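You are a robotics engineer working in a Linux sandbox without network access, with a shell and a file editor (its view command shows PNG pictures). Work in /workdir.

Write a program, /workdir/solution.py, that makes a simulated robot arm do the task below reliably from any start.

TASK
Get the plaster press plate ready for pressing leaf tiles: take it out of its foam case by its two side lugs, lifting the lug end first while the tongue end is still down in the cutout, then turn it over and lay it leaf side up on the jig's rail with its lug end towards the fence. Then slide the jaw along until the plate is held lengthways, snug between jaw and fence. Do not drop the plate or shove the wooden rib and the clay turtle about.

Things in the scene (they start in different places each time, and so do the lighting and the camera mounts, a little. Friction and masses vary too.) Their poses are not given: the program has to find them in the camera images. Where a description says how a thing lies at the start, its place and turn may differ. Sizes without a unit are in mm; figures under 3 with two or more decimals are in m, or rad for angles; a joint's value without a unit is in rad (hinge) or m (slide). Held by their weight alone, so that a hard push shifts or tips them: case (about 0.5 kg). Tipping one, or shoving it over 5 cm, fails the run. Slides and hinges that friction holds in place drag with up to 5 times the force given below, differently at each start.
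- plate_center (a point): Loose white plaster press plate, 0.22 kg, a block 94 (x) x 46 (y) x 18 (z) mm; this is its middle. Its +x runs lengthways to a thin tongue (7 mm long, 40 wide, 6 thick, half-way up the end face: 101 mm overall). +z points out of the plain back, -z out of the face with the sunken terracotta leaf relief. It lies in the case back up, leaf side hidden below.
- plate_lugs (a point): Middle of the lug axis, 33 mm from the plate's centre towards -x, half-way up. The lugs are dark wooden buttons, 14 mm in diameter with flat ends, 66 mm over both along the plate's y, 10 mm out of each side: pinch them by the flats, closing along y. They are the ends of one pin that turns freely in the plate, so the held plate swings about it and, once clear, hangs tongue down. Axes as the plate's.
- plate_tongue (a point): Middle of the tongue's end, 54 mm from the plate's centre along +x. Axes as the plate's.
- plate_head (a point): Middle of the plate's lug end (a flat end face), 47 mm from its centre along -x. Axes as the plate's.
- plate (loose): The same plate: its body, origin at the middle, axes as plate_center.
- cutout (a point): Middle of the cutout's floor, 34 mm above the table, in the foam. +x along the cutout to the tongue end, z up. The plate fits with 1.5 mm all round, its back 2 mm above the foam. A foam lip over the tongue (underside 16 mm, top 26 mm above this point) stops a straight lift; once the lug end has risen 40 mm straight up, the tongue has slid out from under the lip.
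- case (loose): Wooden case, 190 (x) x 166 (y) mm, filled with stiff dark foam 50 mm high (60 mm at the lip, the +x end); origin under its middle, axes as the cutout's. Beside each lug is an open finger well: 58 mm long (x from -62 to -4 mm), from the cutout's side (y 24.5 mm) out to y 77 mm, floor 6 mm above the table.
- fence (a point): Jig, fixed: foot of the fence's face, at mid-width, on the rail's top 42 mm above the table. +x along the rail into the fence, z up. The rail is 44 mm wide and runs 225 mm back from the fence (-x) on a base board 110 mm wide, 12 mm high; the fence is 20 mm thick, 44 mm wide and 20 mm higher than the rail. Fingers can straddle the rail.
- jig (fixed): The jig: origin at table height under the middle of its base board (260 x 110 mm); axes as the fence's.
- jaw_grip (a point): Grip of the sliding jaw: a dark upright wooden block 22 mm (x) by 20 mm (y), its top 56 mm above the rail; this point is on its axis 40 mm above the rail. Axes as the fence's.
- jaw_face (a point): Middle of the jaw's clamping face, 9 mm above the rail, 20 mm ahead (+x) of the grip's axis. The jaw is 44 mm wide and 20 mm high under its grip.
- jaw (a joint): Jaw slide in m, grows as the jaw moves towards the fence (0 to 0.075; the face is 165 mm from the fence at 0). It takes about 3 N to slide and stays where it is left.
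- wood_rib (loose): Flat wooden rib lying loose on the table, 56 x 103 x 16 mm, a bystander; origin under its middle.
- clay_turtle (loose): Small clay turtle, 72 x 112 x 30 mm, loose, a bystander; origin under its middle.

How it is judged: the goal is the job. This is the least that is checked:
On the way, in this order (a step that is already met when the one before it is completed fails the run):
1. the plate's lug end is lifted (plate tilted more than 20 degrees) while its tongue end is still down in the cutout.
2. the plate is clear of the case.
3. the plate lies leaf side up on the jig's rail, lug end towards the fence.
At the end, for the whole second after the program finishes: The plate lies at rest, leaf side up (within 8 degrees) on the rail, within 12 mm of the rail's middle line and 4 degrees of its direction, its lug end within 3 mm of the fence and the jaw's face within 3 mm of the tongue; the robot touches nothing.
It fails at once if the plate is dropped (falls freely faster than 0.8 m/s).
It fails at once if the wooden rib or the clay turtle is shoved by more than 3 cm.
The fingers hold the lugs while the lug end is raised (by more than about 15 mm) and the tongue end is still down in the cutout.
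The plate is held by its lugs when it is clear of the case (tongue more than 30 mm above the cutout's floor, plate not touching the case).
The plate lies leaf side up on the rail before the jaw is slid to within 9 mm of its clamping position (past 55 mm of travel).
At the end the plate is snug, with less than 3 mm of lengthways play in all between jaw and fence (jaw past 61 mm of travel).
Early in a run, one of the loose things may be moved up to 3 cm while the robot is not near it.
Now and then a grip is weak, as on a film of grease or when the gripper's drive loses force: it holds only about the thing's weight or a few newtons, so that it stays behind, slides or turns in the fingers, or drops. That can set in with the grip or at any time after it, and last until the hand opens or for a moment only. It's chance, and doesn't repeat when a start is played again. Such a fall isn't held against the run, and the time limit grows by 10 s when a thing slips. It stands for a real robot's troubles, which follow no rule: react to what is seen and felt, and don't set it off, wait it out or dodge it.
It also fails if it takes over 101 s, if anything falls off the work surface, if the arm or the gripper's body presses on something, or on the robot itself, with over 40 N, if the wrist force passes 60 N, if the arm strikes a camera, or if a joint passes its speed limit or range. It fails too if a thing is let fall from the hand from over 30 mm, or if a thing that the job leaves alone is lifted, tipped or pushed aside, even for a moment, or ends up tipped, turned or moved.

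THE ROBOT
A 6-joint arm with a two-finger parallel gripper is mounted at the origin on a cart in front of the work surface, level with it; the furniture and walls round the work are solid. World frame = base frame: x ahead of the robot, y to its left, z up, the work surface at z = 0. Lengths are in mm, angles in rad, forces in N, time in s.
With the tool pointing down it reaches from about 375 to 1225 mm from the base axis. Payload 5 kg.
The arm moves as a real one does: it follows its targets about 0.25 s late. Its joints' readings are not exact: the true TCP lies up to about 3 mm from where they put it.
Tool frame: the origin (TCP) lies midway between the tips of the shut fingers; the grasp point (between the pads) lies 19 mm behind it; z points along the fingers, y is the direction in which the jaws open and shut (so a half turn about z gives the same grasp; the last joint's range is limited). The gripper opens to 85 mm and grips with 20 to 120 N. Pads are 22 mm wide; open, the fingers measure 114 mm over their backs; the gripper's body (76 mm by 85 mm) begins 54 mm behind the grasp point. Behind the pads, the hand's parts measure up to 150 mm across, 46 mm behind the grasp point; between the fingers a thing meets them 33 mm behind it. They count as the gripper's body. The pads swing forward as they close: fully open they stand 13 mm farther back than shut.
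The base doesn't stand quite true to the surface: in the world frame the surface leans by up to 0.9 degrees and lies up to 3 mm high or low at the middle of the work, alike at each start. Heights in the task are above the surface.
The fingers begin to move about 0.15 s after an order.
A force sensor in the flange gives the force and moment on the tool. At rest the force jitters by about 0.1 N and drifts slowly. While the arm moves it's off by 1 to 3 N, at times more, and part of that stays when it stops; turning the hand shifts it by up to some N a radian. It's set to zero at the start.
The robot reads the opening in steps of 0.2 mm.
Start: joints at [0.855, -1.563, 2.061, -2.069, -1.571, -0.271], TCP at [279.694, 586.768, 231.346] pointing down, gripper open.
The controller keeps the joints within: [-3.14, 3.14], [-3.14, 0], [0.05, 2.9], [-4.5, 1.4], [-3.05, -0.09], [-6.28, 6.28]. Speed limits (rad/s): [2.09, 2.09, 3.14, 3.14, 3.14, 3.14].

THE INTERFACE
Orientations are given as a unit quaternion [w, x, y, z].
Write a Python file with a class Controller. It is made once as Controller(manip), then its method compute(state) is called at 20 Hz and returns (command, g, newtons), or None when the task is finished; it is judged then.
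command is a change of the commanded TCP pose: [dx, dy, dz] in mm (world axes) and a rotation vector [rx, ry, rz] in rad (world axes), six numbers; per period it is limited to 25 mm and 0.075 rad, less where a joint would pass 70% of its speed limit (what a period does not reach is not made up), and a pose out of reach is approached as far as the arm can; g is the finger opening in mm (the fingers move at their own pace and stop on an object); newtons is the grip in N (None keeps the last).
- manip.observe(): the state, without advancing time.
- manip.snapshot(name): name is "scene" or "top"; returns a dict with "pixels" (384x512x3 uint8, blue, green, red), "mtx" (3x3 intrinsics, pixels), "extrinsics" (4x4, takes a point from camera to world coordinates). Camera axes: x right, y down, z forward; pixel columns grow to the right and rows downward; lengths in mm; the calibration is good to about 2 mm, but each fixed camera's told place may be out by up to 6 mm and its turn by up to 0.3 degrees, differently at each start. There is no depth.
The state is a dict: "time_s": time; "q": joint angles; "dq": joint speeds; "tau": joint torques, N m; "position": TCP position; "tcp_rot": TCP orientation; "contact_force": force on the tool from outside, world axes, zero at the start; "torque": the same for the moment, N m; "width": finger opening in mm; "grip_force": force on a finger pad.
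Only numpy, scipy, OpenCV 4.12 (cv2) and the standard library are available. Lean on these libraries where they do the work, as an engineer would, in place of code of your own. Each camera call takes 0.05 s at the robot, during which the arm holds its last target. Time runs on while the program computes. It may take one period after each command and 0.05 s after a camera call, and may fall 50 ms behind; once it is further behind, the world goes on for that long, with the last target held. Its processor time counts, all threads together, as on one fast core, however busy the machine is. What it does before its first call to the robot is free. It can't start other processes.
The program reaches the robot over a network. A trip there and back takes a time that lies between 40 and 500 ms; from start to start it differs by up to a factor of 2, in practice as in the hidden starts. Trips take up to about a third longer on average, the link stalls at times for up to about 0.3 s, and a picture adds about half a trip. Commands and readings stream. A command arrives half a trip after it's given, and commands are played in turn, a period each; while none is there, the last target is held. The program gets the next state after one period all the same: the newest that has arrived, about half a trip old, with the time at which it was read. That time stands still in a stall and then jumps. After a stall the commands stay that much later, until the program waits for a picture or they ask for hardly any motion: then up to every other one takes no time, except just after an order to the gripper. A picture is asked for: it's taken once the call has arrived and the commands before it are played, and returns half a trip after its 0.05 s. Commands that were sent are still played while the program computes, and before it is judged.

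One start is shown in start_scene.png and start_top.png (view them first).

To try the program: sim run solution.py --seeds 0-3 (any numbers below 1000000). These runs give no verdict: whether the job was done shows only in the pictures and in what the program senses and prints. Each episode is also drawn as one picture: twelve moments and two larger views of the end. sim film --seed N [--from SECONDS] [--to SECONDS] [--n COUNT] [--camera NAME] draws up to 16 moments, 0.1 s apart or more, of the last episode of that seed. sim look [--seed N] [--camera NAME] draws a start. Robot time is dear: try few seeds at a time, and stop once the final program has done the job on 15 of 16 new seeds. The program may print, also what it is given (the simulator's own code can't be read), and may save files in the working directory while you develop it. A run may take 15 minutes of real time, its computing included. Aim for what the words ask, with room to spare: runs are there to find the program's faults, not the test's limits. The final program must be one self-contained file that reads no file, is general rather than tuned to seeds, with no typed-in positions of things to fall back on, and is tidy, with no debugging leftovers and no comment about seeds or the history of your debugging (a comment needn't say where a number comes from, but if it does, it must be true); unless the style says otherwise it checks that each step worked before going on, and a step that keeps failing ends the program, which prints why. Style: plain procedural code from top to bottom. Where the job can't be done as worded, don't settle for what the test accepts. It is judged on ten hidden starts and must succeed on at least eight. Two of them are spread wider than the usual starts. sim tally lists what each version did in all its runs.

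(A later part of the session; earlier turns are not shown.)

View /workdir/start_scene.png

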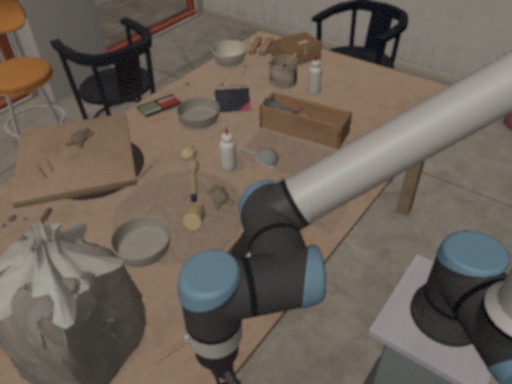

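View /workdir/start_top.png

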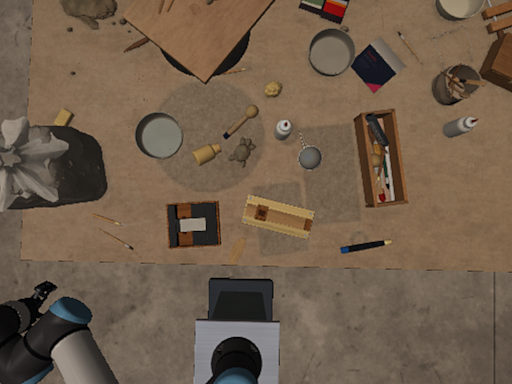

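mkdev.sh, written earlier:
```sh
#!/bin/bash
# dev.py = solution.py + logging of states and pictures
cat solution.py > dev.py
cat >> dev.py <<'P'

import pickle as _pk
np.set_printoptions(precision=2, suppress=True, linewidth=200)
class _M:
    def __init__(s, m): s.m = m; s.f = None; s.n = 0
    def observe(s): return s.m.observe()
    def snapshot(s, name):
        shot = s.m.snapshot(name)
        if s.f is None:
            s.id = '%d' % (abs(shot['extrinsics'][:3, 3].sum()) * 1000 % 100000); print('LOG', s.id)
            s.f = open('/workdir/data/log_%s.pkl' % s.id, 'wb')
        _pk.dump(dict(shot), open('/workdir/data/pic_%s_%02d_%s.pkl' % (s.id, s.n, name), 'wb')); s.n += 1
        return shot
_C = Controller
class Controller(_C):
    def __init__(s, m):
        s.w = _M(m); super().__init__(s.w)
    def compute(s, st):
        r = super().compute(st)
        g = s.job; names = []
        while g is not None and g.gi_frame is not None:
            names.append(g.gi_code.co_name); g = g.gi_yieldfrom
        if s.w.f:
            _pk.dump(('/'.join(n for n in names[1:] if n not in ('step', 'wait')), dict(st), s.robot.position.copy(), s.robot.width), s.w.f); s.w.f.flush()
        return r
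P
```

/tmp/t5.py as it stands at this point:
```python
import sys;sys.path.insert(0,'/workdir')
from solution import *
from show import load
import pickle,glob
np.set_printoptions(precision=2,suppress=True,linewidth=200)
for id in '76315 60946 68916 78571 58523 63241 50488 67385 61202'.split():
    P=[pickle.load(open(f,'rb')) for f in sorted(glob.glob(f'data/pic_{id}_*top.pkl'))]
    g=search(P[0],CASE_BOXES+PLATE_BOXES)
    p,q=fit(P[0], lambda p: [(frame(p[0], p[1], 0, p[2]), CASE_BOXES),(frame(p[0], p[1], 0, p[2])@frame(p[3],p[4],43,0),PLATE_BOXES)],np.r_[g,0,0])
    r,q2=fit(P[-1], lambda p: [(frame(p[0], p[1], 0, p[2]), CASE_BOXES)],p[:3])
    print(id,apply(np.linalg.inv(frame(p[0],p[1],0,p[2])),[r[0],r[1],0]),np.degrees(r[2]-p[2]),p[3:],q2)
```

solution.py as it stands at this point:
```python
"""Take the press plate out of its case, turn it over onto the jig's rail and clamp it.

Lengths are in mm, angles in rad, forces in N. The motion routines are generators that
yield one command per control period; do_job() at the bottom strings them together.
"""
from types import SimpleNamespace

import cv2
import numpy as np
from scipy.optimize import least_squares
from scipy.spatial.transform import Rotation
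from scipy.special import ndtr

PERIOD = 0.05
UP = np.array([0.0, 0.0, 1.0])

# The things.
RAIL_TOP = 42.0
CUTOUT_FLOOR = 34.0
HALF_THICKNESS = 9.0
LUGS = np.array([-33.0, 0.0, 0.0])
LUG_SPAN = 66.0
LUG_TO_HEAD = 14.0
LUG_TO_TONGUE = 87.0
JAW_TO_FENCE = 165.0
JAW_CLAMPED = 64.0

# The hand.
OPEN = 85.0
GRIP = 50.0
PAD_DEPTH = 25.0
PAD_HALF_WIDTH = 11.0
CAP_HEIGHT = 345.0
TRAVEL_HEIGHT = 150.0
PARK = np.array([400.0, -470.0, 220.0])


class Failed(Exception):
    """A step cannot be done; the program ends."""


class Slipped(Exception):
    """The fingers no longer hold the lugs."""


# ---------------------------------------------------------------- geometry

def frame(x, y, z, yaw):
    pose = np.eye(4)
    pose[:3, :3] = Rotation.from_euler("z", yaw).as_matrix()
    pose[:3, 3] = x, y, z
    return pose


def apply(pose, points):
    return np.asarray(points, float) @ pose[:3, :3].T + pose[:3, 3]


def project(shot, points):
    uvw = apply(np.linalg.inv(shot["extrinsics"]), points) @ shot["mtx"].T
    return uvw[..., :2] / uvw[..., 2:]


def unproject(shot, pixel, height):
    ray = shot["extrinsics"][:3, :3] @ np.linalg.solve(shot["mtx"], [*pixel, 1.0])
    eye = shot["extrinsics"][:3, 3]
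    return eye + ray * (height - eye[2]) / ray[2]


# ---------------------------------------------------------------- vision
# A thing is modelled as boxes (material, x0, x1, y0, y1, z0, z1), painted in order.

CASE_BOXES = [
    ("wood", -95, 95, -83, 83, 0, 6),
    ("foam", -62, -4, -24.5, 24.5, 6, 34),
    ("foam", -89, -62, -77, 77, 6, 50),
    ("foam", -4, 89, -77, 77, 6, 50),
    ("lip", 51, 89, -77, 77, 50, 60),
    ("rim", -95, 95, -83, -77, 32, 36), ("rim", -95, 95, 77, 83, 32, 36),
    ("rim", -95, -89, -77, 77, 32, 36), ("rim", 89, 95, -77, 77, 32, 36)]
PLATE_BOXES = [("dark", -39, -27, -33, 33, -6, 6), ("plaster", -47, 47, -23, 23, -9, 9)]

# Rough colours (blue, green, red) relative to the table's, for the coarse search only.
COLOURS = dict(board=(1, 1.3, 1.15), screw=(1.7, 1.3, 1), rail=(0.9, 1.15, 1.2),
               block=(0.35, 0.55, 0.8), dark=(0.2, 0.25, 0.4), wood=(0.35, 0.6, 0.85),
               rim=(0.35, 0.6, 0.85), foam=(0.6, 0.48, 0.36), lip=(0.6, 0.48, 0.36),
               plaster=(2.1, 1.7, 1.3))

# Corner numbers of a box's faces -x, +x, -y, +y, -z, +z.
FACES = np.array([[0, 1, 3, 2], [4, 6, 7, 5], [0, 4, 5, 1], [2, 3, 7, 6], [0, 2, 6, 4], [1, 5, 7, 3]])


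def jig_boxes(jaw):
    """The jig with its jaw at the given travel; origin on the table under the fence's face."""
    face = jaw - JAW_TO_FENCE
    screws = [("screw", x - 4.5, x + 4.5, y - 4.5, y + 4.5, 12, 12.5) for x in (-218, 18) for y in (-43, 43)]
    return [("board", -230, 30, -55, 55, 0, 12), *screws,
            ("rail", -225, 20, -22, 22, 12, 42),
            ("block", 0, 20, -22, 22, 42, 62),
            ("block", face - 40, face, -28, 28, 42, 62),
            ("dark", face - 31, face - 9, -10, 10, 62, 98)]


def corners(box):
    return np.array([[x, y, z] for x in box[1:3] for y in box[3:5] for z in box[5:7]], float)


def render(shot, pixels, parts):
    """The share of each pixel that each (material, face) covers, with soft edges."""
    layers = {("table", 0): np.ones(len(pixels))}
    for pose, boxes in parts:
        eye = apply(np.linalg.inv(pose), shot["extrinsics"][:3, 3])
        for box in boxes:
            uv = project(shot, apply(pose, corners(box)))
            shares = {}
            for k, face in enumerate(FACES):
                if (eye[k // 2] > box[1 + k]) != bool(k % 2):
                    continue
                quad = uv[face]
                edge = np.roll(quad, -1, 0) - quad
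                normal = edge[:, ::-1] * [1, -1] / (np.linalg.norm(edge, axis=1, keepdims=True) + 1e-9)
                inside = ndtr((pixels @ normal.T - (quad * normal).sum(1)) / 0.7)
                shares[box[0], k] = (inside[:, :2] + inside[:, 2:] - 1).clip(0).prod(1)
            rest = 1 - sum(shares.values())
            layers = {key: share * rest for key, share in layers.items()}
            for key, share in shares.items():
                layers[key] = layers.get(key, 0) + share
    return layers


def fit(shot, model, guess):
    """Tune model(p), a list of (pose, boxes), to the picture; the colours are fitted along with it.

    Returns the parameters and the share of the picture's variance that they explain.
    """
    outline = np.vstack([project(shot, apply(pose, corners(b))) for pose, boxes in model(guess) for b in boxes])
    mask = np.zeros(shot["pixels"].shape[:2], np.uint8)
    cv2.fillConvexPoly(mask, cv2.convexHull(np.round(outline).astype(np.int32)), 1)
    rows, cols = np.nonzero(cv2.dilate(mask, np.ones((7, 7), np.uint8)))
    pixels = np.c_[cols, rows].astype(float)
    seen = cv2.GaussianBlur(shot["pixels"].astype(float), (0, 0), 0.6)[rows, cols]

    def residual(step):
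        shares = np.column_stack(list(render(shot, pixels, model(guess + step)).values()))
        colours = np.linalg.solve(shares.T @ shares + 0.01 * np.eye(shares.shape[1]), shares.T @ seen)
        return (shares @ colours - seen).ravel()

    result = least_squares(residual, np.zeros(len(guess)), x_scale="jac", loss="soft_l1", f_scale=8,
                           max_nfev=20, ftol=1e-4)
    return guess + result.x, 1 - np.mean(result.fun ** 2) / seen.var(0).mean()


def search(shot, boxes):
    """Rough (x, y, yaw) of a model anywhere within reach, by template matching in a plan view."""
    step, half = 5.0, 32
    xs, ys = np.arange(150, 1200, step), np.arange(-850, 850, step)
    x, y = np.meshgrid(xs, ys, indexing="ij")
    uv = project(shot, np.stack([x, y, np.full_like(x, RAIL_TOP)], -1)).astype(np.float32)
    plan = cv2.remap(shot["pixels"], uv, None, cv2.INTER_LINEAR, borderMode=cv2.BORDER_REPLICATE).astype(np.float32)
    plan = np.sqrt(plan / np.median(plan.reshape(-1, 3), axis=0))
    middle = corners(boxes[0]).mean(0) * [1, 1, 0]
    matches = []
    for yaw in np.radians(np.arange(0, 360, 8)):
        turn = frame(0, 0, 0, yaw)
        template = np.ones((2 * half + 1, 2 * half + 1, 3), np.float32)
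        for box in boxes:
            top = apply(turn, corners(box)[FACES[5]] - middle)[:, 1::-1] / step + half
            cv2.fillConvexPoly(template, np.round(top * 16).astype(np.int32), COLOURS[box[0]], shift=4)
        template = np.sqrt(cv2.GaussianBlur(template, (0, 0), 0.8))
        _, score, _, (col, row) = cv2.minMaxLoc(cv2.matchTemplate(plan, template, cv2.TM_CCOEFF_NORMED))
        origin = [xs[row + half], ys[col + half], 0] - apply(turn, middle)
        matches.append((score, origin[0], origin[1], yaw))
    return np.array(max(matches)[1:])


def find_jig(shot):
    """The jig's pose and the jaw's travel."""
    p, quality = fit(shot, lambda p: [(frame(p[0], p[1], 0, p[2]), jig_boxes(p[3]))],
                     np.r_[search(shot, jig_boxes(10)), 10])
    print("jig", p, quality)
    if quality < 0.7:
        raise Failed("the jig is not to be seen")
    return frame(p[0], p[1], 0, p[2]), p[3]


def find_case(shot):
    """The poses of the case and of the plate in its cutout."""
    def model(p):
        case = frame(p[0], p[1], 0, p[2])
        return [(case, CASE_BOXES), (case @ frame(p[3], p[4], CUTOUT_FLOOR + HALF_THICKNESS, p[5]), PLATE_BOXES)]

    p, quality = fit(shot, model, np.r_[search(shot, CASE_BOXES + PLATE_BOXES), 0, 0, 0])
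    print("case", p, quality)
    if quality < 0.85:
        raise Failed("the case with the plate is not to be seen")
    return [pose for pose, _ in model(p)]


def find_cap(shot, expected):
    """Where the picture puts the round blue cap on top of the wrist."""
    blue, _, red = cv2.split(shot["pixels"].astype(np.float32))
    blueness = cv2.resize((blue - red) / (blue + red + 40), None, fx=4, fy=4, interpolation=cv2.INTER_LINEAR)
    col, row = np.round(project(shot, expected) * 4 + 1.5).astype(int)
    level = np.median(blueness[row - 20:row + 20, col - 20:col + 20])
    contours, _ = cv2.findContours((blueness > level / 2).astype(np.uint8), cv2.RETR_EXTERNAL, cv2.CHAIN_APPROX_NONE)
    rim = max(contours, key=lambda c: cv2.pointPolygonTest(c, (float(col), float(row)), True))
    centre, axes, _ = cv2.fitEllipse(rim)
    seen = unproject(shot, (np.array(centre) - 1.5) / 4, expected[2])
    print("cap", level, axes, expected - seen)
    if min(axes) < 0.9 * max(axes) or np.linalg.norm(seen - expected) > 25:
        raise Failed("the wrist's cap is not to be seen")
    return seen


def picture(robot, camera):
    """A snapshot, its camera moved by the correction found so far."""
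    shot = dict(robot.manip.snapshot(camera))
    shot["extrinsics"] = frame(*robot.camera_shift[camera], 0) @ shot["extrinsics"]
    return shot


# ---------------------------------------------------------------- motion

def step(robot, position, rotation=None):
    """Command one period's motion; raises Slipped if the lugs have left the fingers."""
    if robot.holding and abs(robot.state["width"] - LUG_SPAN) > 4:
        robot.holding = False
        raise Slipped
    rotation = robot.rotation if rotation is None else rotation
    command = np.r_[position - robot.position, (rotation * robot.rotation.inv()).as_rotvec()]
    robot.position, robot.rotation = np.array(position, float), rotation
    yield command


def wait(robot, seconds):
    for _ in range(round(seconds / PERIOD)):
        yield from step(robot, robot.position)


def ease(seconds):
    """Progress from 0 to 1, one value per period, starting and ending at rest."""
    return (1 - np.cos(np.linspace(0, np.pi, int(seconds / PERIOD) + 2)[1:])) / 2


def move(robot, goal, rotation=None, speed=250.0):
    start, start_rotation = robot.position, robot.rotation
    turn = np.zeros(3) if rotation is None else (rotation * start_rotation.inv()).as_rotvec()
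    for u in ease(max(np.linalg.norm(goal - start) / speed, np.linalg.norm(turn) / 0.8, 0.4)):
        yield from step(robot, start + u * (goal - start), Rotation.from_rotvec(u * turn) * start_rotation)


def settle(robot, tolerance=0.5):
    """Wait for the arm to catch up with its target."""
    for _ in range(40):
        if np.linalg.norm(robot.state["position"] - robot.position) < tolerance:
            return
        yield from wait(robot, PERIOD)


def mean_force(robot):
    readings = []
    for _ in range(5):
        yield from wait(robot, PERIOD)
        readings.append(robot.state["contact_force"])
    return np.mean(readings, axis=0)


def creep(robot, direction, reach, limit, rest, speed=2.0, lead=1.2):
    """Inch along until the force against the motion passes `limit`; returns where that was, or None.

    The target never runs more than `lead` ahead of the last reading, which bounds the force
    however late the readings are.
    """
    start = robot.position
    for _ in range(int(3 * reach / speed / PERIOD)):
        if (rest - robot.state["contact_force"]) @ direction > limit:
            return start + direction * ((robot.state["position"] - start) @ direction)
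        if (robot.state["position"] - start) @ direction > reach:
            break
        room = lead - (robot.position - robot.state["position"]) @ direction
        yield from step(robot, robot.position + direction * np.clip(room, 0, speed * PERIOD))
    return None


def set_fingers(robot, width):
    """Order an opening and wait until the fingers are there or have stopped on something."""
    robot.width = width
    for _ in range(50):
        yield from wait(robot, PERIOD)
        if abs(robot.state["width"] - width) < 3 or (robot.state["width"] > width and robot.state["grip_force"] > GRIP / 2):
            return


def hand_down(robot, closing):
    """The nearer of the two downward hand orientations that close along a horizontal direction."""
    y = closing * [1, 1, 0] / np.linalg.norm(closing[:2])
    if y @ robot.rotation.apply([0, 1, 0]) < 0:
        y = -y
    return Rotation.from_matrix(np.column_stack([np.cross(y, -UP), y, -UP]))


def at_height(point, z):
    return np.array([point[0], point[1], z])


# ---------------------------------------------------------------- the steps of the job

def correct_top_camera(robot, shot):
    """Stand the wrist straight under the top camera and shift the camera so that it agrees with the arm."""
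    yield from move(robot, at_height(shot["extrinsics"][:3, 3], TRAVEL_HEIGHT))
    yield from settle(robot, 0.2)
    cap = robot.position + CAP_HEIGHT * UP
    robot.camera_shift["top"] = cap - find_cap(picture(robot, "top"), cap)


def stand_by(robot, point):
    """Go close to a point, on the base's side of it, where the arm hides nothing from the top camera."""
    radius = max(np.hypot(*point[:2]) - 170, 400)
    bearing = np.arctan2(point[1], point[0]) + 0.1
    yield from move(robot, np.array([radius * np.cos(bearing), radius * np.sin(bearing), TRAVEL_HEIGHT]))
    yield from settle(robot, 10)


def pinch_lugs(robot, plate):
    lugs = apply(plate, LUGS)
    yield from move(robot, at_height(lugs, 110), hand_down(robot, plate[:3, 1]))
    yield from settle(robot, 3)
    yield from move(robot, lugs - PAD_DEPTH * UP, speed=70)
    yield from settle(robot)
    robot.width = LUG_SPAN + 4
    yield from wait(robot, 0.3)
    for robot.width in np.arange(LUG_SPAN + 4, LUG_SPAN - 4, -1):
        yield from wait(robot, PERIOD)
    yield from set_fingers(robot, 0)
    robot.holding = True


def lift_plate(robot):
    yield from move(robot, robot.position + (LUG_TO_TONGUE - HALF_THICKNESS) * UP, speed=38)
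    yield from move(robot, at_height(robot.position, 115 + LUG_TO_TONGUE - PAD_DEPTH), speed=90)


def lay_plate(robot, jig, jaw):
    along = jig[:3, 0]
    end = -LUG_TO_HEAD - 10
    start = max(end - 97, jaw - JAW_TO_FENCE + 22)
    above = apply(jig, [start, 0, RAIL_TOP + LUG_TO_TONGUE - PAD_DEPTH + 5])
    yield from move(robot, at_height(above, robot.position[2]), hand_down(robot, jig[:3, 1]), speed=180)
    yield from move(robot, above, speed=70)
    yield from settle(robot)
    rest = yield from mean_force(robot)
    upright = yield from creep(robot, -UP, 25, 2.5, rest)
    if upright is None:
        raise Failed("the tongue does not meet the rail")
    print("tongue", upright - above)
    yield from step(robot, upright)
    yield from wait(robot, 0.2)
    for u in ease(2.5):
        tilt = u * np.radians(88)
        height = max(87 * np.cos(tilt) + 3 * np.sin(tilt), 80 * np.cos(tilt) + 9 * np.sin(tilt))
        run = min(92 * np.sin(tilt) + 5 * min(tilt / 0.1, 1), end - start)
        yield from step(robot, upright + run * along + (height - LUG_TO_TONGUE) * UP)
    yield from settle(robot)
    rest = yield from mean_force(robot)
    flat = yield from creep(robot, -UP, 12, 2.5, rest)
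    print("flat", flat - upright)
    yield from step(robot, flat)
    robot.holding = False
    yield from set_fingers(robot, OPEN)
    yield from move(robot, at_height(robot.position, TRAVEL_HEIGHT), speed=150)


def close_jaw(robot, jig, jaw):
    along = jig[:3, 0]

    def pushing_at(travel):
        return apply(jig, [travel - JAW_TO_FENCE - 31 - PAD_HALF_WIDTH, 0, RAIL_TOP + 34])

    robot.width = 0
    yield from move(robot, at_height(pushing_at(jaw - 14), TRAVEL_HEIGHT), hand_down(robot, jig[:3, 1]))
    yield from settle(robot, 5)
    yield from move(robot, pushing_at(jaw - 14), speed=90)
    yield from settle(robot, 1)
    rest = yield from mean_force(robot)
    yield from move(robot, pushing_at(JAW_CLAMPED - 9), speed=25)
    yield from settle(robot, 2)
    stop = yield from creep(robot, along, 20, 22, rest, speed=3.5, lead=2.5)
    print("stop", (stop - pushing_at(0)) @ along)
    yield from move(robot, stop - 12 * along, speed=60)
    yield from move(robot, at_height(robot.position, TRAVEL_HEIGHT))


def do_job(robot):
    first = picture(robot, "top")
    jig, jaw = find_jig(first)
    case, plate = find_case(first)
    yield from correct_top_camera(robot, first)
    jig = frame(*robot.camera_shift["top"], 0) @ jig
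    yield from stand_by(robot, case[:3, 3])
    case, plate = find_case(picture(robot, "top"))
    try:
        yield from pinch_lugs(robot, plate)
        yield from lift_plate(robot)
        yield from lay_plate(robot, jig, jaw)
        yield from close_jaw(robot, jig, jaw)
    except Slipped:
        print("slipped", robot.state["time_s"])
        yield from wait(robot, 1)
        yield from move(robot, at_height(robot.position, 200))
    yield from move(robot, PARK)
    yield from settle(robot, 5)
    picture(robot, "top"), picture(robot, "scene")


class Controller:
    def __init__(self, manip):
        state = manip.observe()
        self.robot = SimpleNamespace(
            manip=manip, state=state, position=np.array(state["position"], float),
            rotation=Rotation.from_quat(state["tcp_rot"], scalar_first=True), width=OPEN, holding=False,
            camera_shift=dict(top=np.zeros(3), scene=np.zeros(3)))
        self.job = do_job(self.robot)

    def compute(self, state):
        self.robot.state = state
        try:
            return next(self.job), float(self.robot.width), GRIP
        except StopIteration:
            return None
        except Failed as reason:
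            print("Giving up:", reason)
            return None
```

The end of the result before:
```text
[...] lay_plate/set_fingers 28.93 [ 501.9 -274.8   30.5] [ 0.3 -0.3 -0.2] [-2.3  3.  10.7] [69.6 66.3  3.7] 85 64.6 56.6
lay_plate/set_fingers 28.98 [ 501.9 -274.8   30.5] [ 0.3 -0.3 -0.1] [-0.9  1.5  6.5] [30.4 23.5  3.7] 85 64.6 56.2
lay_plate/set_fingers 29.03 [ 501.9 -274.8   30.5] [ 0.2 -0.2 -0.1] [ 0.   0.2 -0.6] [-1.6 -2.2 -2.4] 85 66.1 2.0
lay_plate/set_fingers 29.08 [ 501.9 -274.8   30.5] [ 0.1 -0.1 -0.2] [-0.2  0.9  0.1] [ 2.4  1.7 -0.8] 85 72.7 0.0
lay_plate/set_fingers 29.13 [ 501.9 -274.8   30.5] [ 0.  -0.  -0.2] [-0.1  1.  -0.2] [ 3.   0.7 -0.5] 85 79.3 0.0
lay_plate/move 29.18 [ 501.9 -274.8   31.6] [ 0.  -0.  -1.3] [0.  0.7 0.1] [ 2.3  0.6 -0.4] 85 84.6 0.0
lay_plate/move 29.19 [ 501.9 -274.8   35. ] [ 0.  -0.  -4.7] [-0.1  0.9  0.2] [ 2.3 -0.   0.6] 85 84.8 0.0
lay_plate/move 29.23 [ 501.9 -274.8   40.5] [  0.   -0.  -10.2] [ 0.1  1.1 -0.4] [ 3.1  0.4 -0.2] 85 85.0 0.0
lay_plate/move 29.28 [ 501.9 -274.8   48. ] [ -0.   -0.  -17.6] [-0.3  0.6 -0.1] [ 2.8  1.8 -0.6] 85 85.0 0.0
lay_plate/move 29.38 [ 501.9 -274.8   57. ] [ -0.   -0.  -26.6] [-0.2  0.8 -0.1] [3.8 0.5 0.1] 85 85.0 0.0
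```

```bash
cd /workdir; cp solution.py v1.py; cat > solution.py <<'E'
"""Take the press plate out of its case, turn it over onto the jig's rail and clamp it.

The plate is pinched by its lugs and lifted until it hangs tongue down. It is stood on the rail
and laid over towards the fence, which brings the leaf side up. The shut fingers then push the jaw home.

Lengths are in mm, angles in rad, forces in N; poses are 4x4 matrices. The routines that move the
robot are generators yielding one command per period; do_job() at the bottom strings them together.
"""
from itertools import product
from types import SimpleNamespace

import cv2
import numpy as np
from scipy.ndimage import map_coordinates
from scipy.optimize import least_squares
from scipy.spatial.transform import Rotation
from scipy.special import ndtr

PERIOD = 0.05
ATTEMPTS = 3
UP = np.array([0.0, 0.0, 1.0])

# The things.
CUTOUT_FLOOR = 34.0
RAIL_TOP = 42.0
HALF_LENGTH = 47.0
HALF_THICKNESS = 9.0
LUGS = np.array([-33.0, 0.0, 0.0])
LUG_SPAN = 66.0
LUG_TO_HEAD = 14.0
LUG_TO_TONGUE = 87.0
JAW_TO_FENCE = 165.0
JAW_CLAMPED = 64.0

# The robot.
OPEN = 85.0
GRIP = 50.0
PAD_DEPTH = 25.0                            # how far behind the TCP the lugs are pinched
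PAD_HALF_WIDTH = 11.0
CAP_OFFSET = np.array([-4.0, 0.0, 345.0])   # apparent middle of the wrist's cap from the TCP, under the top camera
TRAVEL_HEIGHT = 150.0
CARRY_HEIGHT = 190.0                        # the hanging plate clears the jaw's grip, even if it has slid down
PARK = np.array([400.0, -470.0, 220.0])     # the arm hides the work from neither camera


class Failed(Exception):
    """A step cannot be done, which ends the program."""


class Slipped(Exception):
    """The fingers do not hold the lugs."""


# ---------------------------------------------------------------- geometry

def frame(x, y, z, yaw=0.0, pitch=0.0, roll=0.0):
    pose = np.eye(4)
    pose[:3, :3] = Rotation.from_euler("ZYX", [yaw, pitch, roll]).as_matrix()
    pose[:3, 3] = x, y, z
    return pose


def apply(pose, points):
    return np.asarray(points, float) @ pose[:3, :3].T + pose[:3, 3]


def at_height(point, z):
    return np.array([point[0], point[1], z])


def project(shot, points):
    uvw = apply(np.linalg.inv(shot["extrinsics"]), points) @ shot["mtx"].T
    return uvw[..., :2] / uvw[..., 2:]


def unproject(shot, pixels, origin, normal=UP):
    """Where the rays through the pixels meet a plane."""
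    rays = np.insert(np.asarray(pixels, float), 2, 1, axis=-1) @ np.linalg.inv(shot["mtx"]).T
    rays = rays @ shot["extrinsics"][:3, :3].T
    eye = shot["extrinsics"][:3, 3]
    return eye + rays * ((origin - eye) @ normal / (rays @ normal))[..., None]


# ---------------------------------------------------------------- models
# A thing is a list of boxes (material, x0, x1, y0, y1, z0, z1), painted in order; a part is (pose, boxes).

CASE_BOXES = [("wood", -95, 95, -83, 83, 0, 6),
              ("foam", -62, -4, -24.5, 24.5, 6, 34),
              ("foam", -89, -62, -77, 77, 6, 50),
              ("foam", -4, 89, -77, 77, 6, 50),
              ("lip", 51, 89, -77, 77, 50, 60),
              ("rim", -95, 95, -83, -77, 32, 36), ("rim", -95, 95, 77, 83, 32, 36),
              ("rim", -95, -89, -77, 77, 32, 36), ("rim", 89, 95, -77, 77, 32, 36)]
PLATE_BOXES = [("lug", -39, -27, -33, 33, -6, 6), ("plaster", -47, 47, -23, 23, -9, 9)]

# Out of the case the tongue shows, and the leaf may: the upper face gets a patch that can take its colour.
LOOSE_PLATE_BOXES = [("tongue", 47, 54, -20, 20, -3, 3), *PLATE_BOXES, ("leaf", -28, 36, -11, 11, 9, 9.1)]

# Rough colours (blue, green, red) relative to the table's, for the coarse search only.
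COLOURS = dict(board=(1, 1.3, 1.15), screw=(1.7, 1.3, 1), rail=(0.9, 1.15, 1.2), block=(0.35, 0.55, 0.8),
               grip=(0.2, 0.25, 0.4), wood=(0.35, 0.6, 0.85), rim=(0.35, 0.6, 0.85), foam=(0.6, 0.48, 0.36),
               lip=(0.6, 0.48, 0.36), lug=(0.2, 0.25, 0.4), plaster=(2.1, 1.7, 1.3))

# The corners of a box's faces -x, +x, -y, +y, -z, +z.
FACES = np.array([[0, 1, 3, 2], [4, 6, 7, 5], [0, 4, 5, 1], [2, 3, 7, 6], [0, 2, 6, 4], [1, 5, 7, 3]])


def jig_boxes(jaw):
    """The jig with its jaw at the given travel; the origin is on the table, under the fence's face."""
    face = jaw - JAW_TO_FENCE
    screws = [("screw", x - 4.5, x + 4.5, y - 4.5, y + 4.5, 12, 12.5) for x in (-218, 18) for y in (-43, 43)]
    return [("board", -230, 30, -55, 55, 0, 12), *screws,
            ("rail", -225, 20, -22, 22, 12, 42),
            ("block", 0, 20, -22, 22, 42, 62),
            ("block", face - 40, face, -28, 28, 42, 62),
            ("grip", face - 31, face - 9, -10, 10, 62, 98)]


def corners(box):
    return np.array(list(product(box[1:3], box[3:5], box[5:7])), float)


def ground_height(parts, points):
    """The height of whatever lies under each point."""
    height = np.zeros(len(points))
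    for pose, boxes in parts:
        x, y, _ = apply(np.linalg.inv(pose), points).T
        for _, x0, x1, y0, y1, _, top in boxes:
            height = np.maximum(height, top * ((x0 < x) & (x < x1) & (y0 < y) & (y < y1)))
    return height


# ---------------------------------------------------------------- vision

def picture(robot, camera):
    """A snapshot, its camera moved by the correction found for it so far."""
    shot = dict(robot.manip.snapshot(camera))
    shot["extrinsics"] = frame(*robot.camera_shift[camera]) @ shot["extrinsics"]
    return shot


def sample(shot, points):
    """The picture's colours at world points (an array of rows of points)."""
    uv = project(shot, points).astype(np.float32)
    return cv2.remap(shot["pixels"], uv, None, cv2.INTER_LINEAR, borderMode=cv2.BORDER_REPLICATE).astype(np.float32)


def grid(xs, ys, z):
    return np.stack(np.meshgrid(xs, ys, [z], indexing="ij"), -1)[:, :, 0].astype(float)


def table_colour(shot):
    return np.median(sample(shot, grid(range(400, 900, 10), range(-450, 450, 10), 0)), axis=(0, 1))


def whiteness(shot):
    """Per pixel, 1 for plaster and 0 for table, wood and foam, which reflect much less blue."""
    return ((shot["pixels"][..., 0] / table_colour(shot)[0] - 1.15) / 0.4).clip(0, 1)


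def render(shot, pixels, parts, layers):
    """Paint parts over `layers`: the share of each pixel that each (material, face) covers."""
    for pose, boxes in parts:
        eye = apply(np.linalg.inv(pose), shot["extrinsics"][:3, 3])
        for box in boxes:
            uv = project(shot, apply(pose, corners(box)))
            shares = {}
            for k, face in enumerate(FACES):
                if (eye[k // 2] > box[1 + k]) != bool(k % 2):
                    continue
                quad = uv[face]
                edge = np.roll(quad, -1, 0) - quad
                normal = edge[:, ::-1] * [1, -1] / (np.linalg.norm(edge, axis=1, keepdims=True) + 1e-9)
                inside = ndtr((pixels @ normal.T - (quad * normal).sum(1)) / 0.7)
                shares[box[0], k] = (inside[:, :2] + inside[:, 2:] - 1).clip(0).prod(1)
            rest = 1 - sum(shares.values())
            layers = {key: share * rest for key, share in layers.items()}
            for key, share in shares.items():
                layers[key] = layers.get(key, 0) + share
    return layers


def fit(shots, model, guesses, scenery=(), skip_plaster=False):
    """Tune the parts model(p) to the pictures, from the best of the guesses; colours are fitted along the way.

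    Returns p and the share of the pictures' variance that it explains.
    """
    guesses = np.atleast_2d(guesses).astype(float)
    views = []
    for shot in shots:
        mask = np.zeros(shot["pixels"].shape[:2], np.uint8)
        for pose, boxes in model(guesses.mean(0)):
            outline = project(shot, apply(pose, np.vstack([corners(box) for box in boxes])))
            cv2.fillConvexPoly(mask, cv2.convexHull(np.round(outline).astype(np.int32)), 1)
        mask = cv2.dilate(mask, np.ones((9, 9), np.uint8))
        if skip_plaster:
            mask[cv2.dilate(whiteness(shot), np.ones((5, 5), np.uint8)) > 0.5] = 0
        rows, cols = np.nonzero(mask)
        pixels = np.c_[cols, rows].astype(float)
        seen = cv2.GaussianBlur(shot["pixels"].astype(float), (0, 0), 0.6)[rows, cols]
        views.append((shot, pixels, seen, render(shot, pixels, scenery, {"table": np.ones(len(rows))})))

    def residual(p):
        parts, errors = model(p), []
        for shot, pixels, seen, backdrop in views:
            shares = np.column_stack(list(render(shot, pixels, parts, backdrop).values()))
            colours = np.linalg.solve(shares.T @ shares + 0.01 * np.eye(shares.shape[1]), shares.T @ seen)
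            errors.append((shares @ colours - seen).ravel())
        return np.concatenate(errors)

    guess = min(guesses, key=lambda p: np.abs(residual(p)).sum())
    result = least_squares(lambda change: residual(guess + change), np.zeros(len(guess)), x_scale="jac",
                           loss="soft_l1", f_scale=8, max_nfev=25, ftol=3e-4)
    variance = sum(((seen - seen.mean(0)) ** 2).sum() for _, _, seen, _ in views)
    return guess + result.x, 1 - (result.fun ** 2).sum() / variance


def search(shot, boxes):
    """Rough (x, y, yaw) of a thing anywhere on the table within reach, by template matching in a plan view."""
    cell, half = 5.0, 32
    points = grid(np.arange(220, 1100, cell), np.arange(-800, 800, cell), RAIL_TOP)
    plan = np.sqrt(sample(shot, points) / table_colour(shot))
    middle = corners(boxes[0]).mean(0) * [1, 1, 0]
    matches = []
    for yaw in np.radians(np.arange(0, 360, 8)):
        turn = frame(0, 0, 0, yaw)
        template = np.ones((2 * half + 1, 2 * half + 1, 3), np.float32)
        for box in boxes:
            top = apply(turn, corners(box)[FACES[5]] - middle)[:, 1::-1] / cell + half
            cv2.fillConvexPoly(template, np.round(top * 16).astype(np.int32), COLOURS[box[0]], shift=4)
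        template = np.sqrt(cv2.GaussianBlur(template, (0, 0), 0.8))
        _, score, _, (col, row) = cv2.minMaxLoc(cv2.matchTemplate(plan, template, cv2.TM_CCOEFF_NORMED))
        origin = points[row + half, col + half] - apply(turn, middle)
        matches.append((score, origin[0], origin[1], yaw))
    return np.array(max(matches)[1:])


def find_jig(shot):
    """The jig's pose and the jaw's travel."""
    p, quality = fit([shot], lambda p: [(frame(p[0], p[1], 0, p[2]), jig_boxes(p[3]))],
                     np.r_[search(shot, jig_boxes(10)), 10])
    if quality < 0.7:
        raise Failed("the jig is not to be seen")
    return frame(p[0], p[1], 0, p[2]), p[3]


def find_case(shot, guess):
    """The poses of the case and of the plate in its cutout."""
    def model(p):
        case = frame(p[0], p[1], 0, p[2])
        return [(case, CASE_BOXES), (case @ frame(p[3], p[4], CUTOUT_FLOOR + HALF_THICKNESS, p[5]), PLATE_BOXES)]

    p, quality = fit([shot], model, np.r_[guess, 0, 0, 0])
    if quality < 0.85:
        raise Failed("the case with the plate in it is not to be seen")
    return [pose for pose, _ in model(p)]


def find_cap(shot, expected):
    """Where the picture puts the round blue cap on top of the wrist."""
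    zoom = 4
    blue, _, red = cv2.split(shot["pixels"].astype(np.float32))
    blueness = cv2.resize((blue - red) / (blue + red + 40), None, fx=zoom, fy=zoom)
    col, row = np.round((project(shot, expected) + 0.5) * zoom).astype(int)
    level = np.median(blueness[row - 20:row + 20, col - 20:col + 20])
    contours, _ = cv2.findContours((blueness > level / 2).astype(np.uint8), cv2.RETR_EXTERNAL, cv2.CHAIN_APPROX_NONE)
    rim = max(contours, key=lambda contour: cv2.pointPolygonTest(contour, (float(col), float(row)), True))
    centre, axes, _ = cv2.fitEllipse(rim)
    seen = unproject(shot, (np.array(centre) + 0.5) / zoom - 0.5, expected)
    if min(axes) < 0.9 * max(axes) or np.linalg.norm(seen - expected) > 25:
        raise Failed("the wrist's cap is not to be seen")
    return seen


def shows_leaf(shot, pose):
    """Whether the plate's upper face (+z of the pose) is white with a red middle."""
    middle = sample(shot, apply(pose, grid(range(-20, 25, 3), (-4, 0, 4), HALF_THICKNESS))).mean((0, 1))
    border = sample(shot, apply(pose, grid(range(-40, 41, 4), (-18, 18), HALF_THICKNESS))).mean((0, 1))
    return border[0] > 1.2 * table_colour(shot)[0] and middle[2] / middle[0] > 1.25 * border[2] / border[0]


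def find_on_rail(shot, jig, jaw):
    """The gap at the fence and the jaw's travel, if the plate lies on the rail as it should; else None."""
    def model(p):
        plate = jig @ frame(-p[0] - HALF_LENGTH, p[1], RAIL_TOP + HALF_THICKNESS, np.pi + p[2])
        return [(jig, jig_boxes(p[3])), (plate, LOOSE_PLATE_BOXES)]

    p, quality = fit([shot], model, [(gap, 0, 0, jaw) for gap in range(0, 50, 8)])
    gap, side, turn, jaw = p
    plate = model(p)[1][0]
    lugs_dark = sample(shot, apply(plate, grid([LUGS[0]], (-28, 28), 0)))[..., 1].mean() < 0.7 * table_colour(shot)[1]
    in_place = -2.5 < gap < JAW_CLAMPED - jaw + 2.5 and abs(side) < 8 and abs(turn) < np.radians(4)
    return (gap, jaw) if quality > 0.75 and in_place and lugs_dark and shows_leaf(shot, plate) else None


def sweep_for_plate(top, scene, near):
    """Rough pose (the arguments of frame) of the white patch nearest to a point.

    The patch is cast from the top camera onto planes of many heights and slopes; the scene camera picks one.
    """
    white, white_in_scene = whiteness(top), whiteness(scene)
    solid = cv2.morphologyEx((white > 0.5).astype(np.uint8), cv2.MORPH_CLOSE, np.ones((3, 3), np.uint8))
    _, labels, stats, centres = cv2.connectedComponentsWithStats(solid)
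    sized = np.flatnonzero((stats[:, cv2.CC_STAT_AREA] > 90) & (stats[:, cv2.CC_STAT_AREA] < 600))
    if not len(sized):
        raise Failed("the plate is not to be seen")
    label = sized[np.linalg.norm(centres[sized] - project(top, near), axis=1).argmin()]
    patch = (labels == label).astype(np.uint8)
    centre, _, _ = box = cv2.minAreaRect(cv2.findNonZero(patch))
    sides = np.diff(unproject(top, cv2.boxPoints(box)[:3], near), axis=0)
    length = max(sides, key=np.linalg.norm)
    yaw = np.arctan2(length[1], length[0])
    rows, cols = np.nonzero(cv2.dilate(patch, np.ones((7, 7), np.uint8)))
    planes = []
    for pitch, roll in product(np.radians(range(-60, 61, 12)), np.radians(range(-30, 31, 15))):
        normal = frame(0, 0, 0, yaw, pitch, roll)[:3, 2]
        for z in range(14, 110, 5):
            middle = unproject(top, centre, z * UP)
            uv = project(scene, unproject(top, np.c_[cols, rows], middle, normal))
            mismatch = np.abs(map_coordinates(white_in_scene, uv.T[::-1], order=1) - white[rows, cols]).sum()
            planes.append((mismatch, *(middle - HALF_THICKNESS * normal), yaw, pitch, roll))
    return np.array(min(planes)[1:])


def find_loose_plate(top, scene, case, jig, jaw, near):
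    """The pose of the plate however it has come to lie, the case's pose and the jaw's travel."""
    def furniture(p):
        return [(case @ frame(p[0], p[1], 0, p[2]), CASE_BOXES), (jig, jig_boxes(p[3]))]

    p, _ = fit([top], furniture, (0, 0, 0, jaw), skip_plaster=True)
    scenery, jaw = furniture(p), p[3]
    shift, _ = fit([scene], lambda p: [(frame(*p, 0) @ pose, boxes) for pose, boxes in scenery],
                   list(product(range(-16, 17, 8), repeat=2)), skip_plaster=True)
    scene = dict(scene, extrinsics=frame(*-shift, 0) @ scene["extrinsics"])

    rough = sweep_for_plate(top, scene, near)
    other_way = rough * [1, 1, 1, 1, -1, -1] + [0, 0, 0, np.pi, 0, 0]
    fits = [fit([top, scene], lambda p: [(frame(*p), LOOSE_PLATE_BOXES)], guess, scenery) for guess in (rough, other_way)]
    p, quality = max(fits, key=lambda result: result[1])
    if quality < 0.7:
        raise Failed("cannot make out how the plate lies")
    plate = frame(*p)
    if shows_leaf(top, plate):
        plate = plate @ frame(0, 0, 0, roll=np.pi)
    return plate, scenery[0][0], jaw


# ---------------------------------------------------------------- motion
# The hand points down; its attitude is (yaw, roll), the roll tipping the direction in which it closes.

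def hand_pose(position, attitude):
    return frame(*position, attitude[0], roll=np.pi + attitude[1])


def closing_along(direction):
    return np.array([np.arctan2(direction[1], direction[0]) + np.pi / 2, -np.arcsin(direction[2])])


def step(robot, position, attitude=None):
    """Command one period's motion; raises Slipped if the lugs have left the fingers."""
    if robot.holding and abs(robot.state["width"] - LUG_SPAN) > 4:
        raise Slipped
    attitude = robot.attitude if attitude is None else attitude
    turn = hand_pose(position, attitude)[:3, :3] @ hand_pose(position, robot.attitude)[:3, :3].T
    command = np.r_[position - robot.position, Rotation.from_matrix(turn).as_rotvec()]
    robot.position, robot.attitude = position, attitude
    yield command


def wait(robot, seconds):
    for _ in range(round(seconds / PERIOD)):
        yield from step(robot, robot.position)


def ease(seconds):
    """Progress from 0 to 1, one value per period, starting and ending at rest."""
    return (1 - np.cos(np.linspace(0, np.pi, int(seconds / PERIOD) + 2)[1:])) / 2


def move(robot, goal, attitude=None, speed=250.0):
    start, start_attitude = robot.position, robot.attitude
    turn = np.zeros(2) if attitude is None else attitude - start_attitude
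    for u in ease(max(np.linalg.norm(goal - start) / speed, np.linalg.norm(turn) / 0.85, 0.4)):
        yield from step(robot, start + u * (goal - start), start_attitude + u * turn)


def settle(robot, tolerance=0.5):
    """Wait until the arm has caught up with its target and, as a turn of the hand may lag too, is nearly still."""
    for _ in range(40):
        if np.linalg.norm(robot.state["position"] - robot.position) < tolerance and abs(robot.state["dq"][5]) < 0.1:
            return
        yield from wait(robot, PERIOD)


def creep(robot, direction, reach, limit, lead):
    """Inch along until the opposing force has grown by `limit`; returns where that was, or None.

    The arm is stiff and its readings are late, so the target is kept within `lead` of the last
    reading. That sets the pace and bounds the force, also when the link stalls.
    """
    start, forces = robot.position, []
    for _ in range(5):
        yield from wait(robot, PERIOD)
        forces.append(robot.state["contact_force"])
    for _ in range(round(reach / PERIOD)):
        if (np.mean(forces, axis=0) - robot.state["contact_force"]) @ direction > limit:
            return start + direction * ((robot.state["position"] - start) @ direction)
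        if (robot.state["position"] - start) @ direction > reach:
            break
        room = lead - (robot.position - robot.state["position"]) @ direction
        yield from step(robot, robot.position + direction * np.clip(room, 0, lead / 10))
    return None


def open_fingers(robot):
    robot.holding, robot.width = False, OPEN
    for _ in range(40):
        yield from wait(robot, PERIOD)
        if robot.state["width"] > OPEN - 3:
            return
    raise Failed("the fingers do not open")


# ---------------------------------------------------------------- the steps of the job

def correct_top_camera(robot, shot):
    """Stand the wrist straight under the top camera, and shift the camera so that it agrees with the arm."""
    yield from move(robot, at_height(shot["extrinsics"][:3, 3], TRAVEL_HEIGHT))
    yield from settle(robot, 0.2)
    cap = robot.position + CAP_OFFSET
    robot.camera_shift["top"] = cap - find_cap(picture(robot, "top"), cap)


def stand_by(robot, point):
    """Stop on the base's side of a point, where the arm does not hide it from the top camera."""
    radius = max(np.hypot(*point[:2]) - 170, 400)
    bearing = np.arctan2(point[1], point[0]) + 0.1 * np.sign(point[1])
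    yield from move(robot, np.array([radius * np.cos(bearing), radius * np.sin(bearing), TRAVEL_HEIGHT]))
    yield from settle(robot, 10)


def park(robot):
    yield from move(robot, PARK)
    yield from settle(robot, 20)


def reach_into_case(robot, plate):
    """Lower the open fingers into the wells beside the lugs."""
    lugs = apply(plate, LUGS)
    yield from move(robot, at_height(lugs, 110), closing_along(plate[:3, 1]))
    yield from settle(robot, 3)
    yield from move(robot, lugs - PAD_DEPTH * UP, speed=70)
    yield from settle(robot)


def tip_setback(width):
    """How far the fingertips stand behind the TCP."""
    return 13 * (width / OPEN) ** 2.8


def room_for_hand(hand, width, scenery):
    """Whether the fingers and the parts behind them stay above the table, the case and the jig."""
    sides = np.array([-1, 1])[:, None]
    fingers = grid((-13, 0, 13), (sides * (width / 2 + np.array([-2, 7, 16]))).ravel(), -tip_setback(width))
    body = grid(range(-40, 41, 10), range(-75, 76, 10), -60)
    points = apply(hand, np.vstack([fingers.reshape(-1, 3), body.reshape(-1, 3)]))
    return (points[:, 2] > ground_height(scenery, points)).all()


def reach_for_loose_plate(robot, plate, scenery):
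    """Feel down beside the lugs of a plate that may lie askew, with little room under it."""
    lugs, attitude = apply(plate, LUGS), closing_along(plate[:3, 1])
    if abs(attitude[1]) > np.radians(45):
        raise Failed("the plate lies on its edge")
    across, _, down = hand_pose(lugs, attitude)[:3, :3].T
    for shift, width in product((0, -4, 4, -7, 7), (OPEN, 76)):
        level = lugs + shift * across + tip_setback(width) * down
        if room_for_hand(hand_pose(level + 2 * down, attitude), width, scenery):
            break
    else:
        raise Failed("there is no room for the fingers beside the lugs")
    robot.width = width
    yield from move(robot, at_height(level - 70 * down, TRAVEL_HEIGHT), attitude)
    yield from move(robot, level - 70 * down, speed=120)
    yield from settle(robot, 3)
    yield from move(robot, level - 11 * down, speed=60)
    yield from settle(robot)
    ground = yield from creep(robot, down, 26, limit=2, lead=1.2)
    swing = tip_setback(width) - tip_setback(LUG_SPAN)
    yield from step(robot, (robot.position if ground is None else ground) - (swing + 1.5) * down)
    yield from settle(robot)


def pinch_lugs(robot):
    """Close gently on the lugs. The order is too wide to catch the plate's body, should they get away."""
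    for width in np.arange(robot.width, LUG_SPAN - 12, -2):
        robot.width = width
        yield from wait(robot, PERIOD)
    for _ in range(30):
        yield from wait(robot, PERIOD)
        if robot.state["grip_force"] > GRIP / 2:
            break
    robot.holding = True


def lift_plate(robot, plate):
    """Raise the lugs while the tongue end slides in under them, pausing where it leaves the ground to spare a swing."""
    lowest = apply(plate, corners(PLATE_BOXES[-1]))[:, 2].min()
    rise = LUG_TO_TONGUE - (apply(plate, LUGS)[2] - lowest)
    yield from move(robot, robot.position + rise * UP, speed=38)
    yield from move(robot, at_height(robot.position, max(CARRY_HEIGHT, robot.position[2])), robot.attitude * [1, 0], speed=90)


def lay_plate(robot, jig, jaw):
    """Stand the hanging plate on the rail, lay it over with the lug end just short of the fence, and let go."""
    end = -LUG_TO_HEAD - 10
    start = max(end - 97, jaw - JAW_TO_FENCE + 22)

    # The lugs may have slid down to the very fingertips, so the feeling starts from that high.
    above = apply(jig, [start, 0, RAIL_TOP + LUG_TO_TONGUE - 3])
    yield from move(robot, at_height(above, CARRY_HEIGHT), closing_along(jig[:3, 1]), speed=180)
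    yield from move(robot, above, speed=70)
    yield from settle(robot)
    upright = yield from creep(robot, -UP, 35, limit=2.5, lead=1.6)
    if upright is None:
        raise Failed("the tongue does not meet the rail")
    yield from step(robot, upright + 0.2 * UP)
    yield from wait(robot, 0.2)

    # The plate rolls over the tongue's edge and then its own; the lugs run a little ahead so that it trails.
    for u in ease(2.5):
        tilt = u * np.radians(88)
        height = max(LUG_TO_TONGUE * np.cos(tilt) + 3 * np.sin(tilt), 80 * np.cos(tilt) + HALF_THICKNESS * np.sin(tilt))
        run = min(92 * np.sin(tilt) + 5 * min(tilt / 0.1, 1), end - start)
        yield from step(robot, upright + run * jig[:3, 0] + (height - LUG_TO_TONGUE + 0.2) * UP)
    yield from settle(robot)
    flat = yield from creep(robot, -UP, 8, limit=2, lead=1.2)
    if flat is not None:
        yield from step(robot, flat + 0.2 * UP)
    yield from open_fingers(robot)
    yield from move(robot, at_height(robot.position, TRAVEL_HEIGHT), speed=150)


def back_off(robot):
    """After a slip: stop short of the plate, open and rise clear."""
    robot.holding, robot.width = False, OPEN
    yield from step(robot, robot.position + 20 * UP)
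    yield from open_fingers(robot)
    yield from move(robot, at_height(robot.position, max(TRAVEL_HEIGHT, robot.position[2])), robot.attitude * [1, 0])


def push_jaw(robot, jig, jaw):
    """Push the jaw's grip from behind with the shut fingers until plate and fence stop it; True if they did."""
    def behind(travel):
        return apply(jig, [travel - JAW_TO_FENCE - 31 - PAD_HALF_WIDTH, 0, RAIL_TOP + 42])

    along = jig[:3, 0]
    robot.width = 0
    yield from move(robot, at_height(behind(jaw - 14), TRAVEL_HEIGHT), closing_along(jig[:3, 1]))
    yield from settle(robot, 5)
    yield from move(robot, behind(jaw - 14), speed=90)
    yield from settle(robot, 3)
    yield from move(robot, behind(min(jaw + 10, JAW_CLAMPED - 10)), speed=25)
    yield from move(robot, behind(JAW_CLAMPED - 10), speed=25)
    yield from settle(robot, 1.5)
    stop = yield from creep(robot, along, 20, limit=7, lead=2.0)
    yield from step(robot, robot.position - 10 * along)
    yield from wait(robot, 0.3)
    yield from move(robot, at_height(robot.position, TRAVEL_HEIGHT))
    return stop is not None


def do_job(robot):
    # Find the jig and the case.
    shot = picture(robot, "top")
    jig, jaw = find_jig(shot)
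    rough_case = search(shot, CASE_BOXES + PLATE_BOXES)
    yield from correct_top_camera(robot, shot)
    jig = frame(*robot.camera_shift["top"]) @ jig
    bed = apply(jig, [-60, 0, RAIL_TOP])

    # The case is loose, so it is measured afresh just before the hand goes in.
    yield from stand_by(robot, rough_case)
    shot = picture(robot, "top")
    case, plate = find_case(shot, search(shot, CASE_BOXES + PLATE_BOXES))

    # Bring the plate to the rail; if it gets away or lies wrongly, pick it up from wherever it is.
    for attempt in range(ATTEMPTS):
        if attempt == 0:
            yield from reach_into_case(robot, plate)
        else:
            near = at_height(last_held, RAIL_TOP)
            yield from park(robot)
            plate, case, jaw = find_loose_plate(picture(robot, "top"), picture(robot, "scene"), case, jig, jaw, near)
            yield from reach_for_loose_plate(robot, plate, [(case, CASE_BOXES), (jig, jig_boxes(jaw))])
        try:
            yield from pinch_lugs(robot)
            yield from lift_plate(robot, plate)
            yield from lay_plate(robot, jig, jaw)
            last_held = bed
            yield from stand_by(robot, bed)
        except Slipped:
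            print("The lugs are not in the fingers; looking for the plate.")
            last_held = robot.state["position"]
            yield from back_off(robot)
            yield from park(robot)
        lying = find_on_rail(picture(robot, "top"), jig, jaw)
        if lying:
            break
    else:
        raise Failed("the plate could not be laid on the rail")

    # Clamp it.
    gap, jaw = lying
    for _ in range(ATTEMPTS):
        stopped = yield from push_jaw(robot, jig, jaw)
        yield from stand_by(robot, bed)
        lying = find_on_rail(picture(robot, "top"), jig, JAW_CLAMPED)
        if not lying:
            raise Failed("the plate no longer lies straight on the rail")
        gap, jaw = lying
        if stopped and gap < 2 and jaw > JAW_CLAMPED - 2:
            print(f"Clamped: the jaw is at {jaw:.1f} mm, the gap at the fence is {gap:.1f} mm.")
            return
    raise Failed("the jaw does not close on the plate")


class Controller:
    def __init__(self, manip):
        state = manip.observe()
        yaw = Rotation.from_quat(state["tcp_rot"], scalar_first=True).as_euler("ZYX")[0]
        self.robot = SimpleNamespace(manip=manip, state=state, position=np.array(state["position"], float),
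                                     attitude=np.array([yaw, 0.0]), width=OPEN, holding=False,
                                     camera_shift=dict(top=np.zeros(3), scene=np.zeros(3)))
        self.job = do_job(self.robot)

    def compute(self, state):
        self.robot.state = state
        try:
            return next(self.job), float(self.robot.width), GRIP
        except StopIteration:
            return None
        except Failed as reason:
            print("Giving up:", reason)
            return None
E
python3 - <<'E'
s=open('mkdev.sh').read()
s=s.replace("_C = Controller","""_fit = fit
def fit(*a, **k):
    r = _fit(*a, **k); print('  fit', r[0], '%.3f' % r[1]); return r
_creep = creep
def creep(robot, d, *a, **k):
    p = robot.position; r = yield from _creep(robot, d, *a, **k)
    print('  creep %.1f s' % robot.state['time_s'], None if r is None else '%.1f' % ((r - p) @ d)); return r
_C = Controller""").replace("s.id = '%d' % (abs(shot['extrinsics'][:3, 3].sum()) * 1000 % 100000)","import time; s.id = '%d' % (time.time_ns() // 1000 % 1000000)")
open('mkdev.sh','w').write(s)
E
./mkdev.sh
cat > /tmp/t6.py <<'E'
import sys;sys.path.insert(0,'/workdir')
from dev import *
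import pickle,glob,time
cv2.setNumThreads(1)
for id in '76315 60946 68916 78571 58523 63241 50488 67385 61202'.split():
    P=[pickle.load(open(f,'rb')) for f in sorted(glob.glob(f'data/pic_{id}_*.pkl'))]
    print(id)
    J,jaw=find_jig(P[0]);C,pl=find_case(P[0],search(P[0],CASE_BOXES+PLATE_BOXES))
    print(find_on_rail(P[3],J,64),find_on_rail(P[0],J,jaw))
    t=time.time();pl,C,jaw=find_loose_plate(P[3],P[4],C,J,64,apply(J,[-60,0,42]))
    r=np.linalg.inv(J)@pl;print('REL',r[:3,3],np.degrees(Rotation.from_matrix(r[:3,:3]).as_euler('ZYX')),time.time()-t)
E
OMP_NUM_THREADS=1 python3 /tmp/t6.py > /tmp/o.txt; head -24 /tmp/o.txt; grep -v fit /tmp/o.txt
```

```text
76315
  fit [ 567.96 -182.63    4.36   17.16] 0.887
  fit [534.15 306.23   4.37   1.59   1.03   0.01] 0.980
  fit [-0.19  5.69 -0.03 63.49] 0.904
  fit [40.   -0.03 -0.   17.16] 0.886
(np.float64(-0.1918919524016625), np.float64(63.49314747570001)) None
  fit [ 0.56  2.5  -0.01 63.21] 0.959
  fit [-13.4   -0.16] 0.927
  fit [ 589.92 -139.65   49.49   -1.96   -0.04    0.  ] 0.836
  fit [ 589.29 -140.88   49.95    1.2     0.02    0.01] 0.935
REL [-46.53   5.67  49.95] [ 178.66    1.37 -179.56] 5.376214027404785
60946
  fit [ 472.39 -186.92    4.74    6.82] 0.899
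  fit [596.38 263.42   5.03   1.7   -0.37   0.01] 0.984
  fit [-0.31  6.37 -0.   63.75] 0.896
  fit [ 5.14 -1.12  0.04  6.83] 0.905
(np.float64(-0.30938935742002166), np.float64(63.74598701296383)) None
  fit [ 0.06  0.58 -0.   63.84] 0.975
  fit [ 5.3  -1.09] 0.938
  fit [ 479.05 -136.24   65.39   -1.55    0.13    0.06] 0.777
  fit [ 477.91 -139.29   57.77    1.6    -0.11   -0.02] 0.887
REL [-47.48   6.69  57.77] [-179.91   -6.13  179.03] 5.605395793914795
68916
  fit [ 511.1  -223.2     4.47    8.7 ] 0.912
76315
(np.float64(-0.1918919524016625), np.float64(63.49314747570001)) None
REL [-46.53   5.67  49.95] [ 178.66    1.37 -179.56] 5.376214027404785
60946
(np.float64(-0.30938935742002166), np.float64(63.74598701296383)) None
REL [-47.48   6.69  57.77] [-179.91   -6.13  179.03] 5.605395793914795
68916
(np.float64(-0.15620941300369304), np.float64(63.72329211783173)) None
REL [-46.36   7.45  48.92] [179.37  -0.83 175.15] 3.076472520828247
78571
(np.float64(-0.20836993052542926), np.float64(63.82196932643672)) None
REL [-52.93   5.7   71.33] [ 179.95  -10.17 -179.25] 4.182194232940674
58523
(np.float64(-0.0074706251068374745), np.float64(63.337757572370165)) None
REL [-49.75   5.31  64.44] [179.93  -6.78 177.71] 5.539099931716919
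63241
(np.float64(0.4672404039797306), np.float64(63.475045747382374)) None
REL [-47.47   6.29  56.15] [179.18  -2.41 170.65] 3.418100118637085
50488
(np.float64(0.3676807332505028), np.float64(63.858117624128404)) None
REL [-50.72   6.71  67.89] [-179.4   -11.58 -179.06] 3.7439658641815186
67385
None None
REL [-47.24   9.23  53.09] [179.36  -1.05 172.86] 5.158955097198486
61202
(np.float64(0.2802169486970948), np.float64(63.35666170761999)) None
REL [-47.61   5.8   55.2 ] [-179.3    -0.25  174.63] 4.954566240310669
```

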